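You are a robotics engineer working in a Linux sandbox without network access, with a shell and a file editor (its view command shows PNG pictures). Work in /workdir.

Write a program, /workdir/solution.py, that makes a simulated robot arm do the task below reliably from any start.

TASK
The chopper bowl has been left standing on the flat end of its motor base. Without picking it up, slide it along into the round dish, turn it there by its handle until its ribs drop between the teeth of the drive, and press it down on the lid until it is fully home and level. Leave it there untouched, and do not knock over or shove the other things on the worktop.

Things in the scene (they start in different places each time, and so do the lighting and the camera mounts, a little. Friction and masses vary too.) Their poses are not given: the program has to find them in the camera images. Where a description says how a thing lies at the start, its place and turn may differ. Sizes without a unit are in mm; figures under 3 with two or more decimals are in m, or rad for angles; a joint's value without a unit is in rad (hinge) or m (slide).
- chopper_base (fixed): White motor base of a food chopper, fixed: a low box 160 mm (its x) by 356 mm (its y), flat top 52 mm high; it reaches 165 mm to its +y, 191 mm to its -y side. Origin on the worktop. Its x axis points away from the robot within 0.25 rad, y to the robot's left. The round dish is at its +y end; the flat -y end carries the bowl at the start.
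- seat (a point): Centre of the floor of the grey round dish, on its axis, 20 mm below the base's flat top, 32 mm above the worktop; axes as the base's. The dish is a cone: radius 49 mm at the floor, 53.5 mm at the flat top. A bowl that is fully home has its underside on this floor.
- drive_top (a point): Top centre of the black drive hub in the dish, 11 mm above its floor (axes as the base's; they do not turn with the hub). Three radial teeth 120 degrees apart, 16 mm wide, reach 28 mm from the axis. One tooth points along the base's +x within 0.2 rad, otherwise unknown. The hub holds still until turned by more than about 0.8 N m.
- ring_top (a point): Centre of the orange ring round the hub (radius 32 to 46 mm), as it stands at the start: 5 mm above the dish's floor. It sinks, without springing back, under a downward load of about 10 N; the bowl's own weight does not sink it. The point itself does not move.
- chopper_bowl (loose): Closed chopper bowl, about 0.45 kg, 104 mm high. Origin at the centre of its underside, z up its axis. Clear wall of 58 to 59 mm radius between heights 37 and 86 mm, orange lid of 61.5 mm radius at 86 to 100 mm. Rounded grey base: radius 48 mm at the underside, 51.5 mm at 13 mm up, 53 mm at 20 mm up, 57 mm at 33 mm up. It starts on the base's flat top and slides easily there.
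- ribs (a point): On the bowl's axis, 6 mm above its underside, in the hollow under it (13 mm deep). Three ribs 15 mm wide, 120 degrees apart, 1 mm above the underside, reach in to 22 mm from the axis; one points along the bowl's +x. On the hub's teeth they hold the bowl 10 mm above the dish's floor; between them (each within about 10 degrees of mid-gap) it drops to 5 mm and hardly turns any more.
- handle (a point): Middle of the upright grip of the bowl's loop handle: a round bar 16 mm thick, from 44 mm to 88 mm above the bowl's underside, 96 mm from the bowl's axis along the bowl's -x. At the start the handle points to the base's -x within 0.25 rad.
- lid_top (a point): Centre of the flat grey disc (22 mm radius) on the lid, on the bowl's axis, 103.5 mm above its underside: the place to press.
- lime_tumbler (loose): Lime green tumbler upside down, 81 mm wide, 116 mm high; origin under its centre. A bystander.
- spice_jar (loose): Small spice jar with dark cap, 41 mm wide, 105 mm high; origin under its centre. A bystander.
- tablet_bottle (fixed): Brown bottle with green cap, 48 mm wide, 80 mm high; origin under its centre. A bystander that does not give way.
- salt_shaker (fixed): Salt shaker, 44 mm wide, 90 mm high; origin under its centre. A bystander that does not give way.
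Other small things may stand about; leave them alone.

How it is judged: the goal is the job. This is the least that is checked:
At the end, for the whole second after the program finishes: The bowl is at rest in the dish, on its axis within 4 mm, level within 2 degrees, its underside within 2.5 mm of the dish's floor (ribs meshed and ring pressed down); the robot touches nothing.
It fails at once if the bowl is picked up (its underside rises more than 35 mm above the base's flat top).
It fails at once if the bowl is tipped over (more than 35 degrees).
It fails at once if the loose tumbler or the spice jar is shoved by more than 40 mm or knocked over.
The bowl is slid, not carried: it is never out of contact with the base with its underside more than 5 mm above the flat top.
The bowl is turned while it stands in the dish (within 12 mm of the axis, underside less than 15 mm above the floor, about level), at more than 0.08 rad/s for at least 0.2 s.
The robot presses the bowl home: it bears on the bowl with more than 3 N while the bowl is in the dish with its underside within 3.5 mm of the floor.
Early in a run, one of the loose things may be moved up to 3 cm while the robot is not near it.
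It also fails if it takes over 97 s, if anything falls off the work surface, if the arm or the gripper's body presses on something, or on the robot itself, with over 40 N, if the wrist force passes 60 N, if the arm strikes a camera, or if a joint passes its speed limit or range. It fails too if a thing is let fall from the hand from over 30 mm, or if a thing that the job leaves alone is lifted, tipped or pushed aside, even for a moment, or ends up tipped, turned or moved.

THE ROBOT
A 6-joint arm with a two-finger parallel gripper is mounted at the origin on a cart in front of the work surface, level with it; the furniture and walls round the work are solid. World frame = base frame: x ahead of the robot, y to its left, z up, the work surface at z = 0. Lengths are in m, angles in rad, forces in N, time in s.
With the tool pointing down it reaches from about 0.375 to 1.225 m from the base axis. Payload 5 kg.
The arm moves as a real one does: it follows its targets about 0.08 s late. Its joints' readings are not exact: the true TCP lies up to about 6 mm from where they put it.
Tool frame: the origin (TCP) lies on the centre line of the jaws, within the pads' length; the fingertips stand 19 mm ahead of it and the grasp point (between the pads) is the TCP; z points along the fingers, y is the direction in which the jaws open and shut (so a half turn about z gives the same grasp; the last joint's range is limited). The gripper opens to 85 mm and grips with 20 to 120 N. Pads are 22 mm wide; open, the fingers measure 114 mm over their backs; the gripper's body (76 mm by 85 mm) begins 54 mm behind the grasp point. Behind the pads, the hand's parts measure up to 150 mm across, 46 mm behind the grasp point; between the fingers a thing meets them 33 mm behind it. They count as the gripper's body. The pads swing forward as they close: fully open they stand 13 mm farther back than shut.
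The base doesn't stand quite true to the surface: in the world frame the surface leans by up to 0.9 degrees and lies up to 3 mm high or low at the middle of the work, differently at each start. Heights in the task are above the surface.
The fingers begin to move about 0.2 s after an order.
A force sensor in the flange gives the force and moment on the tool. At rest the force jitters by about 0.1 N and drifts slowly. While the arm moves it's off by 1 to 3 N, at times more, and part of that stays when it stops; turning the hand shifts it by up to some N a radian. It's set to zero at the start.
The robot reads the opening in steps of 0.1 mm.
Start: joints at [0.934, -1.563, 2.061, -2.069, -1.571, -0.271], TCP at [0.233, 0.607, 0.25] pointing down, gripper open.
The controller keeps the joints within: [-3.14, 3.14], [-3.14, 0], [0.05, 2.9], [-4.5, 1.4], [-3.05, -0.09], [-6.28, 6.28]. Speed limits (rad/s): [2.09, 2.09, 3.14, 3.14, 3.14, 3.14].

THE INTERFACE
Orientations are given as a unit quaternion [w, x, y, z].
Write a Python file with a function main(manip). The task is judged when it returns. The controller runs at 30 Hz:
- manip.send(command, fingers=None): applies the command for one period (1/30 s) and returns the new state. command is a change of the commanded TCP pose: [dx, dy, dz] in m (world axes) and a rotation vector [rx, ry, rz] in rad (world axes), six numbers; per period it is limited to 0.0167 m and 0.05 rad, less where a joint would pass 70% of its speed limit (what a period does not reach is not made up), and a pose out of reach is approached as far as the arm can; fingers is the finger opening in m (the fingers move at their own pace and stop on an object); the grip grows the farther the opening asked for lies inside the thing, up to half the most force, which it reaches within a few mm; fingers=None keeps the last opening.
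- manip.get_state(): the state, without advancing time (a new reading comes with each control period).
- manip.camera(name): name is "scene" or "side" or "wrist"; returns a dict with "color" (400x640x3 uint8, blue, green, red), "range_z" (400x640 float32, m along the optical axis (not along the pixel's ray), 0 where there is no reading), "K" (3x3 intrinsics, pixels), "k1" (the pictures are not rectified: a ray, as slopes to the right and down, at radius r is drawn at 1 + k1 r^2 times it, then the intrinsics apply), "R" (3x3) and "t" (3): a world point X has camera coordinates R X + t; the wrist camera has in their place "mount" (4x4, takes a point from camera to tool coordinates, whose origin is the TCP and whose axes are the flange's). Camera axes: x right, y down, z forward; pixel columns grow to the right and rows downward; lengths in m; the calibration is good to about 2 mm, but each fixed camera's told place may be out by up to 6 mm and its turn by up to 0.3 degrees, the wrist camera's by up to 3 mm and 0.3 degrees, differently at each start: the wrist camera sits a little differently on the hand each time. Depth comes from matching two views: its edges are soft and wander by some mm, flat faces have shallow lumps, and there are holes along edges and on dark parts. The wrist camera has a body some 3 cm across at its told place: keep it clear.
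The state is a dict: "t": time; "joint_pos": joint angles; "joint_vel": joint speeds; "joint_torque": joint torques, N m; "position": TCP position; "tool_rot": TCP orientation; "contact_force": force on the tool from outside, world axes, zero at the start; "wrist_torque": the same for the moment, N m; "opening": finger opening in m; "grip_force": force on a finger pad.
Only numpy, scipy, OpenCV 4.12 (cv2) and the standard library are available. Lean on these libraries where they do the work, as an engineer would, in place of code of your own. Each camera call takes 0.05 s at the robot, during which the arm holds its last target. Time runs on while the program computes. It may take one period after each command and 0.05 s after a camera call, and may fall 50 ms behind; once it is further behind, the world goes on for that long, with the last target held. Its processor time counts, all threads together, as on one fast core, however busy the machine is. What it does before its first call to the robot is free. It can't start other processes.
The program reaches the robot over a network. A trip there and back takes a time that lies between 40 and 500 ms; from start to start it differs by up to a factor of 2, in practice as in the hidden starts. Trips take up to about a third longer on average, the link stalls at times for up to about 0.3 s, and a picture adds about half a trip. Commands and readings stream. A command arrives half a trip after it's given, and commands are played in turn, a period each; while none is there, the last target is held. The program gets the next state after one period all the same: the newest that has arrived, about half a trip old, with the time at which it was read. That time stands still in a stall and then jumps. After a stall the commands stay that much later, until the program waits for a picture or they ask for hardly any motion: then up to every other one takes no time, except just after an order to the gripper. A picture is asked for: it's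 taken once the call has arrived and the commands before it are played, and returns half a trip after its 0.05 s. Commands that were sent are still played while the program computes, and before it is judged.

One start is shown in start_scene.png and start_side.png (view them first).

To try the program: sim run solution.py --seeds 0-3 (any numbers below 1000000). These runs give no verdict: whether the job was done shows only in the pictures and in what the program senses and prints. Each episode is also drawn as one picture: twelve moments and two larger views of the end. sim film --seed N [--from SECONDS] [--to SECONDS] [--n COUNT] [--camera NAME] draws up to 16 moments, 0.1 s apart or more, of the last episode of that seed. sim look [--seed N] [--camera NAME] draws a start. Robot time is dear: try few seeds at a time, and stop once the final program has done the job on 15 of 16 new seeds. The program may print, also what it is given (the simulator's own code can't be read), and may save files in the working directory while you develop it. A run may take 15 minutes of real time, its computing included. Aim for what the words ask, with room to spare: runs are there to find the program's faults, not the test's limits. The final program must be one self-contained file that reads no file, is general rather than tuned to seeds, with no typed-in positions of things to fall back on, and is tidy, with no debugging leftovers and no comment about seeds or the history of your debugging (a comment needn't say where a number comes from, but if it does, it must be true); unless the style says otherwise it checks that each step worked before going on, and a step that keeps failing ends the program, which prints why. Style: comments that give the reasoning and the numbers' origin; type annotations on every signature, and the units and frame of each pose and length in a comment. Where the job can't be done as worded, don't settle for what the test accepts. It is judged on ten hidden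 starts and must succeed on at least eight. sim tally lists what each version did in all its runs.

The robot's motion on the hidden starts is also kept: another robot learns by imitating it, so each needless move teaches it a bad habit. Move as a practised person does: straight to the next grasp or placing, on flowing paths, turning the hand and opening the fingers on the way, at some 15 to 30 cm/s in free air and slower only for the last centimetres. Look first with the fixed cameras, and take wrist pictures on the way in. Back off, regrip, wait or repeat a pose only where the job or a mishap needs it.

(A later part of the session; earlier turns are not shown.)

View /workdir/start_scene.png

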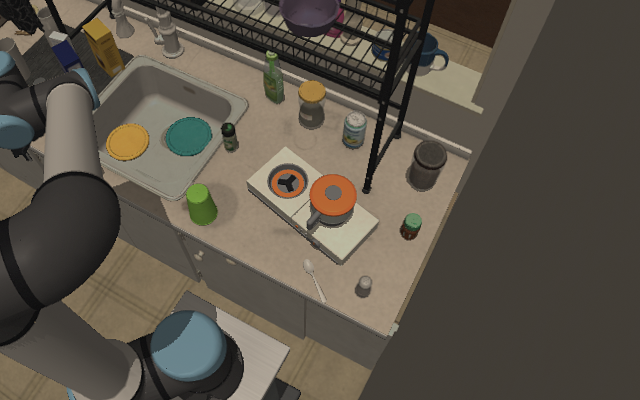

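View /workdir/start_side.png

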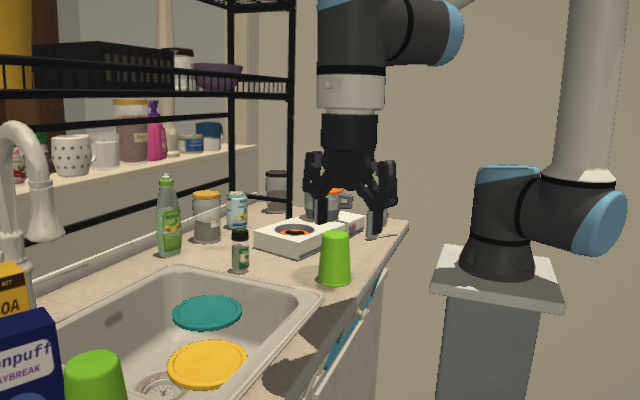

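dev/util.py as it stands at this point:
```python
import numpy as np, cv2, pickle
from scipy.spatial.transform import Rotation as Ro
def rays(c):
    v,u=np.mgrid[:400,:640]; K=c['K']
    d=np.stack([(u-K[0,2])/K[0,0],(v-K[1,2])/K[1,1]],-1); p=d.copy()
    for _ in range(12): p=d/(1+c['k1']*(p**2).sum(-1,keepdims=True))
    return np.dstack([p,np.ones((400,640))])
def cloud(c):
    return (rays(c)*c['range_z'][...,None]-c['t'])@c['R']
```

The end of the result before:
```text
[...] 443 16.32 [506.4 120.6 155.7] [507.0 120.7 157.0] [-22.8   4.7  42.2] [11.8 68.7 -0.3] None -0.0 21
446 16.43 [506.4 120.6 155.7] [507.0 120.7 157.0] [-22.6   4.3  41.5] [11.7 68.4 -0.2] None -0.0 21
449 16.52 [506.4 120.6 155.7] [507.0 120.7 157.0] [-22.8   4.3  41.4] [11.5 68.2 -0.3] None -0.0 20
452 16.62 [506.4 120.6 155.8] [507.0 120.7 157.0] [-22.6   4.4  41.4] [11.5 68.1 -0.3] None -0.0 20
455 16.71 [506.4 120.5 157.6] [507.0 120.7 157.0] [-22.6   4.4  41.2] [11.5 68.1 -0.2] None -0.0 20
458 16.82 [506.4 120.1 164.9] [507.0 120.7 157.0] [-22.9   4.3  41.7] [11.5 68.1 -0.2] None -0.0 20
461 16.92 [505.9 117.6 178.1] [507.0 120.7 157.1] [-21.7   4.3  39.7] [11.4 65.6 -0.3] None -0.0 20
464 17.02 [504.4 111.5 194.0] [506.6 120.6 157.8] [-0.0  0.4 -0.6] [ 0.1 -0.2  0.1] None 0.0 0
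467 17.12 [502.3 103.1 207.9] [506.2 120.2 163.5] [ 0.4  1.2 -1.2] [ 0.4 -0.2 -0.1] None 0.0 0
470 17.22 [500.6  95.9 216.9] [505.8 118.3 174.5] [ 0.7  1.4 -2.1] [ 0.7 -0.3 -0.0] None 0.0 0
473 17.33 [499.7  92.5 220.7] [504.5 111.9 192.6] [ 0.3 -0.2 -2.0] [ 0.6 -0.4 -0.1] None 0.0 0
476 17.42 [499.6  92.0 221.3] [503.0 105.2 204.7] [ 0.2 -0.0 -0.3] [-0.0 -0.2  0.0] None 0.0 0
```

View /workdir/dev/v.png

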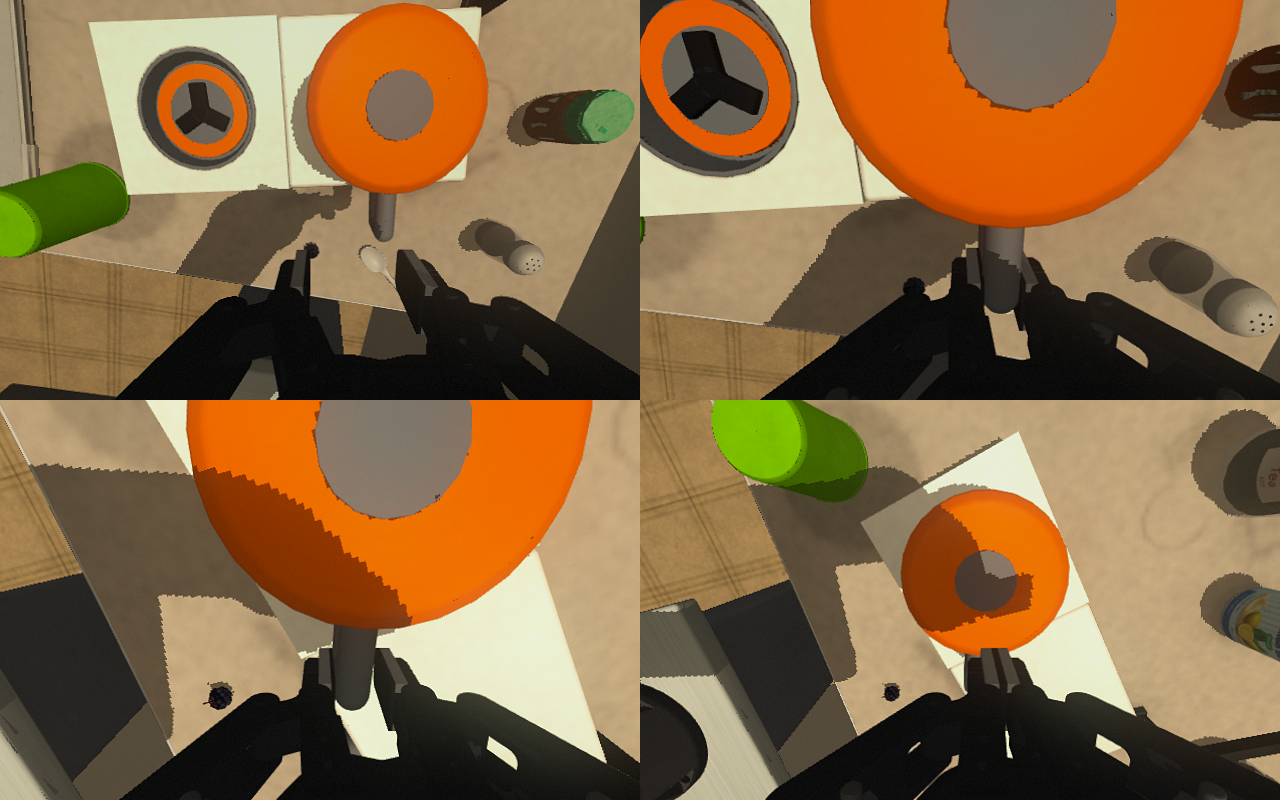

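```bash
cd /workdir; for s in $(seq 10 33); do sim look --seed $s >/dev/null; done; ls pics; cd dev; cat > f.py <<'E'
from util import *
import glob,os
c=pickle.load(open('p0_0.pkl','rb'))['scene'];eye=-c['R'].T@c['t'];D=rays(c)@c['R'];ims=[]
for f in sorted(glob.glob('../pics/look_*.png'),key=os.path.getmtime)[-24:]:
    im=cv2.imread(f);hsv=cv2.cvtColor(im,cv2.COLOR_BGR2HSV);hsv[:120]=0;hsv[:,:170]=0
    def blobs(lo,hi):
        n,l,st,ce=cv2.connectedComponentsWithStats(cv2.inRange(hsv,lo,hi));return [(l==i) for i in np.argsort(-st[1:,4])[:2]+1]
    def at(m,h): d=D[m];return (eye+d*((h-eye[2])/d[:,2:])).mean(0)[:2]
    a,b=blobs((4,135,40),(16,255,255));t=blobs((33,135,40),(55,255,255))[0]
    lid,ring,tu=at(a,.152),at(b,.037),at(t,.06);y=(ring-lid)/np.linalg.norm(ring-lid);x=np.array([y[1],-y[0]])
    print(lid.round(3),ring.round(3),tu.round(3),'rel',np.round([(tu-ring)@x,(tu-ring)@y],3),round(np.degrees(np.arctan2(x[1],x[0]))),np.linalg.norm(ring-lid).round(3))
    ims.append(im[110:310,170:450])
cv2.imwrite('v.png',np.vstack([np.hstack(ims[i:i+6]) for i in range(0,24,6)]))
E
python3 f.py
```

View /workdir/dev/v.png

```text
film_1_0.png
film_2_1.png
film_3_2.png
film_4_3.png
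film_5_1.png
look_1.png
look_10.png
look_11.png
look_12.png
look_13.png
look_14.png
look_15.png
look_16.png
look_17.png
look_18.png
look_19.png
look_2.png
look_20.png
look_21.png
look_22.png
look_23.png
look_24.png
look_25.png
look_26.png
look_27.png
look_3.png
look_4.png
look_5.png
look_6.png
look_7.png
look_8.png
look_9.png
[ 0.486 -0.133] [0.504 0.055] [0.369 0.242] rel [-0.151  0.174] -5 0.189
[ 0.481 -0.157] [ 0.538 -0.011] [0.381 0.186] rel [-0.217  0.128] -21 0.156
[ 0.511 -0.154] [0.561 0.027] [0.369 0.196] rel [-0.23   0.112] -15 0.188
[ 0.495 -0.051] [0.487 0.116] [0.406 0.264] rel [-0.073  0.152] 3 0.167
[ 0.506 -0.066] [0.478 0.101] [0.379 0.258] rel [-0.072  0.171] 9 0.17
[ 0.48  -0.103] [0.521 0.079] [0.339 0.244] rel [-0.214  0.121] -13 0.187
[ 0.508 -0.107] [0.505 0.082] [0.366 0.228] rel [-0.136  0.148] 1 0.189
[ 0.502 -0.176] [0.513 0.001] [0.372 0.237] rel [-0.154  0.227] -3 0.178
[ 0.479 -0.174] [0.507 0.004] [0.38  0.187] rel [-0.153  0.161] -9 0.18
[ 0.481 -0.102] [0.503 0.068] [0.35 0.22] rel [-0.172  0.131] -7 0.171
[ 0.491 -0.063] [0.493 0.126] [0.342 0.237] rel [-0.153  0.109] -1 0.19
[ 0.513 -0.172] [ 0.542 -0.013] [0.382 0.226] rel [-0.201  0.206] -10 0.161
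[ 0.502 -0.099] [0.51  0.064] [0.382 0.208] rel [-0.136  0.137] -3 0.163
[ 0.493 -0.13 ] [0.534 0.025] [0.404 0.218] rel [-0.174  0.154] -15 0.16
[ 0.495 -0.047] [ 0.417 -0.29 ] [0.325 0.208] rel [ 0.24  -0.446] 162 0.256
[ 0.438 -0.186] [ 0.474 -0.006] [0.326 0.217] rel [-0.19   0.189] -11 0.183
[ 0.54  -0.109] [0.515 0.06 ] [0.368 0.215] rel [-0.123  0.175] 8 0.171
[ 0.486 -0.132] [0.497 0.032] [0.384 0.241] rel [-0.127  0.201] -4 0.164
[ 0.544 -0.06 ] [0.496 0.086] [0.377 0.239] rel [-0.066  0.183] 18 0.153
[ 0.456 -0.163] [0.495 0.024] [0.331 0.226] rel [-0.202  0.164] -12 0.191
[ 0.526 -0.111] [0.519 0.047] [0.37  0.226] rel [-0.142  0.185] 2 0.158
[ 0.526 -0.217] [ 0.535 -0.029] [0.405 0.244] rel [-0.144  0.265] -3 0.189
[ 0.488 -0.112] [ 0.499 -0.331] [0.37  0.235] rel [ 0.1   -0.571] -177 0.218
[ 0.509 -0.045] [0.529 0.132] [0.344 0.229] rel [-0.194  0.076] -7 0.178
```

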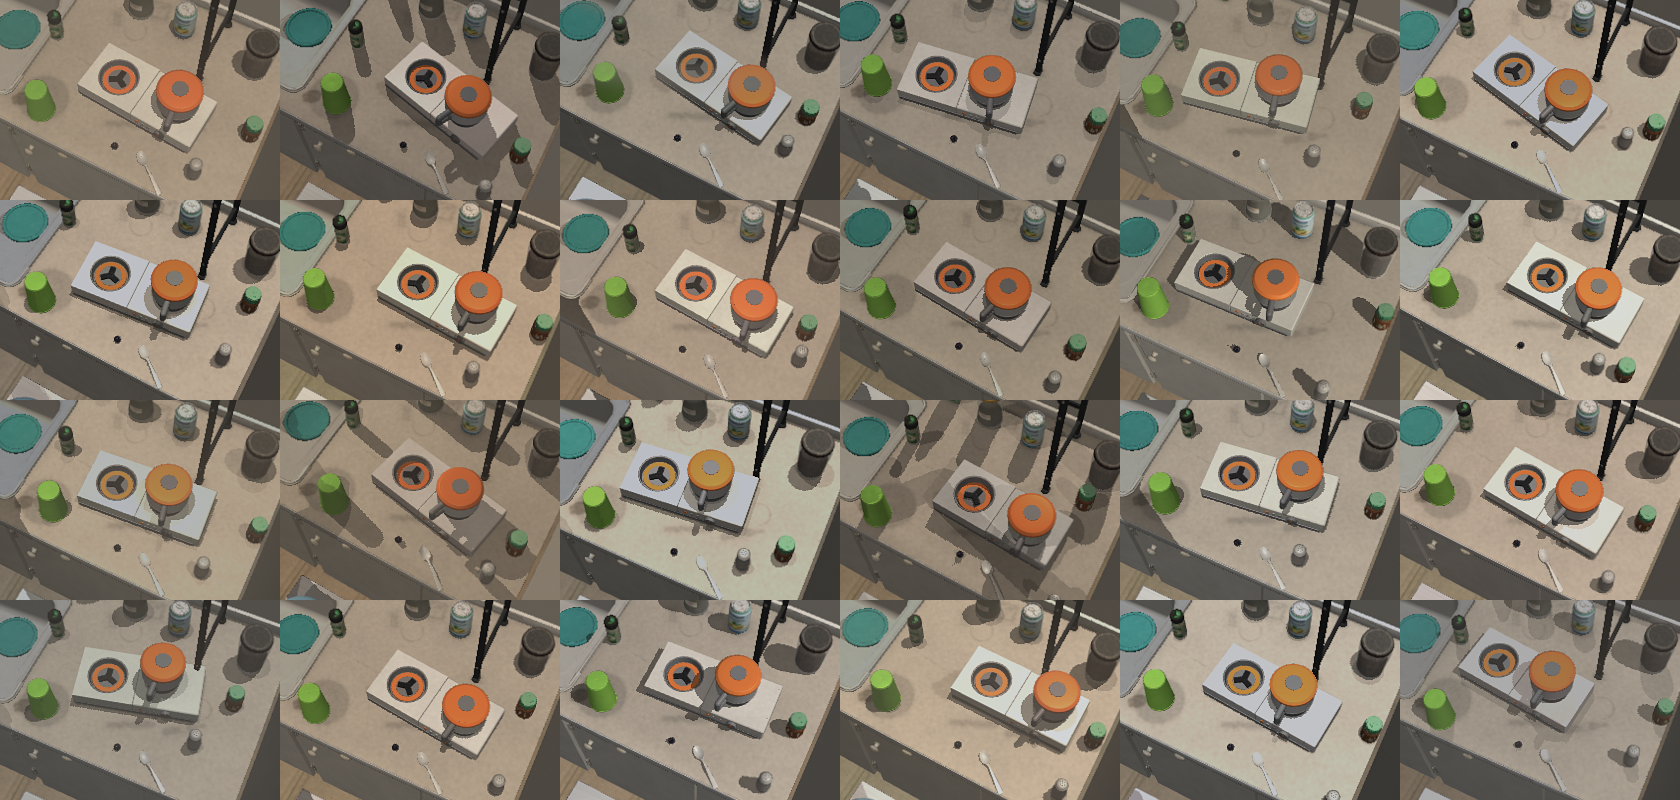

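```bash
cd /workdir; mkdir -p dev/sc dev/wr; ls -tr pics/look_* | tail -24 | awk '{print "cp "$1" dev/sc/"NR+9".png"}' | sh; cd dev; cat > g.py <<'E'
from util import *
for k in range(10,34):
    im=cv2.imread(f'sc/{k}.png');hsv=cv2.cvtColor(im,cv2.COLOR_BGR2HSV)[140:260,240:400]
    s=hsv[...,1];hue=(hsv[...,0]<27)|(hsv[...,0]>175)
    t,_=cv2.threshold(s[hue],0,255,cv2.THRESH_OTSU)
    n,l,st,ce=cv2.connectedComponentsWithStats((hue&(s>t)).astype(np.uint8));o=np.argsort(-st[1:,4])[:2]+1
    print(k,t,[(int(st[i,4]),np.percentile(hsv[l==i][:,0],[5,50,95]).astype(int).tolist(),np.percentile(hsv[l==i][:,1],[10,50]).astype(int).tolist()) for i in o],'bg',np.percentile(s[hue&(s<t)],[50,95]),np.median(hsv[...,0][hue&(s<t)]))
E
python3 g.py
```

```text
10 111.0 [(1421, [9, 9, 10], [166, 172]), (404, [9, 9, 11], [137, 170])] bg [60. 63.] 17.0
11 112.0 [(1405, [10, 10, 11], [181, 185]), (395, [10, 10, 11], [150, 184])] bg [50. 53.] 16.0
12 97.0 [(1423, [10, 13, 15], [147, 156]), (379, [12, 13, 14], [122, 143])] bg [44. 47.] 17.0
13 109.0 [(1423, [10, 11, 12], [177, 184]), (410, [11, 11, 12], [148, 183])] bg [44. 47.] 17.0
14 103.0 [(1346, [10, 10, 11], [157, 166]), (394, [10, 10, 12], [130, 166])] bg [51. 54.] 17.0
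15 107.0 [(1404, [10, 14, 17], [161, 175]), (378, [13, 15, 15], [143, 175])] bg [48. 52.] 17.0
16 113.0 [(1353, [10, 13, 14], [174, 180]), (386, [12, 13, 14], [148, 181])] bg [54. 56.] 16.0
17 121.0 [(1418, [9, 10, 12], [175, 183]), (404, [11, 11, 12], [153, 183])] bg [69. 72.] 16.0
18 111.0 [(1423, [9, 9, 10], [170, 176]), (400, [9, 10, 10], [146, 176])] bg [58. 61.] 16.0
19 114.0 [(1390, [10, 10, 11], [181, 187]), (396, [10, 10, 12], [146, 188])] bg [53. 56.] 17.0
20 110.0 [(1380, [11, 11, 12], [178, 184]), (381, [11, 11, 12], [158, 185])] bg [48. 51.] 18.0
21 109.0 [(1366, [10, 13, 14], [174, 180]), (393, [13, 13, 14], [147, 179])] bg [47. 49.] 17.0
22 101.0 [(1367, [10, 16, 18], [147, 154]), (389, [15, 17, 17], [132, 154])] bg [57. 59.] 17.0
23 115.0 [(1431, [9, 10, 10], [170, 180]), (400, [9, 10, 11], [142, 178])] bg [61. 65.] 16.0
24 100.0 [(1334, [11, 18, 20], [159, 168]), (378, [16, 19, 19], [139, 167])] bg [37. 46.] 21.0
25 111.0 [(1494, [10, 10, 13], [166, 182]), (419, [10, 10, 11], [143, 183])] bg [54. 58.] 16.0
26 106.0 [(1364, [10, 13, 14], [173, 181]), (404, [12, 13, 13], [141, 181])] bg [41. 44.] 17.0
27 113.0 [(1437, [10, 11, 12], [179, 184]), (407, [11, 11, 12], [156, 185])] bg [52. 54.] 15.0
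28 98.0 [(1276, [10, 11, 13], [157, 166]), (386, [11, 12, 13], [129, 165])] bg [38. 41.] 18.0
29 115.0 [(1443, [10, 10, 11], [182, 186]), (404, [10, 10, 12], [146, 187])] bg [56. 59.] 17.0
30 107.0 [(1331, [11, 11, 11], [181, 184]), (401, [11, 11, 12], [140, 185])] bg [40. 43.] 16.0
31 103.0 [(1105, [9, 12, 16], [146, 161]), (394, [11, 13, 13], [130, 158])] bg [57. 60.] 16.0
32 102.0 [(1406, [11, 17, 18], [167, 172]), (386, [15, 17, 18], [150, 173])] bg [37. 40.] 18.0
33 92.0 [(1338, [9, 14, 14], [155, 158]), (366, [13, 14, 15], [133, 156])] bg [36. 38.] 16.0
```

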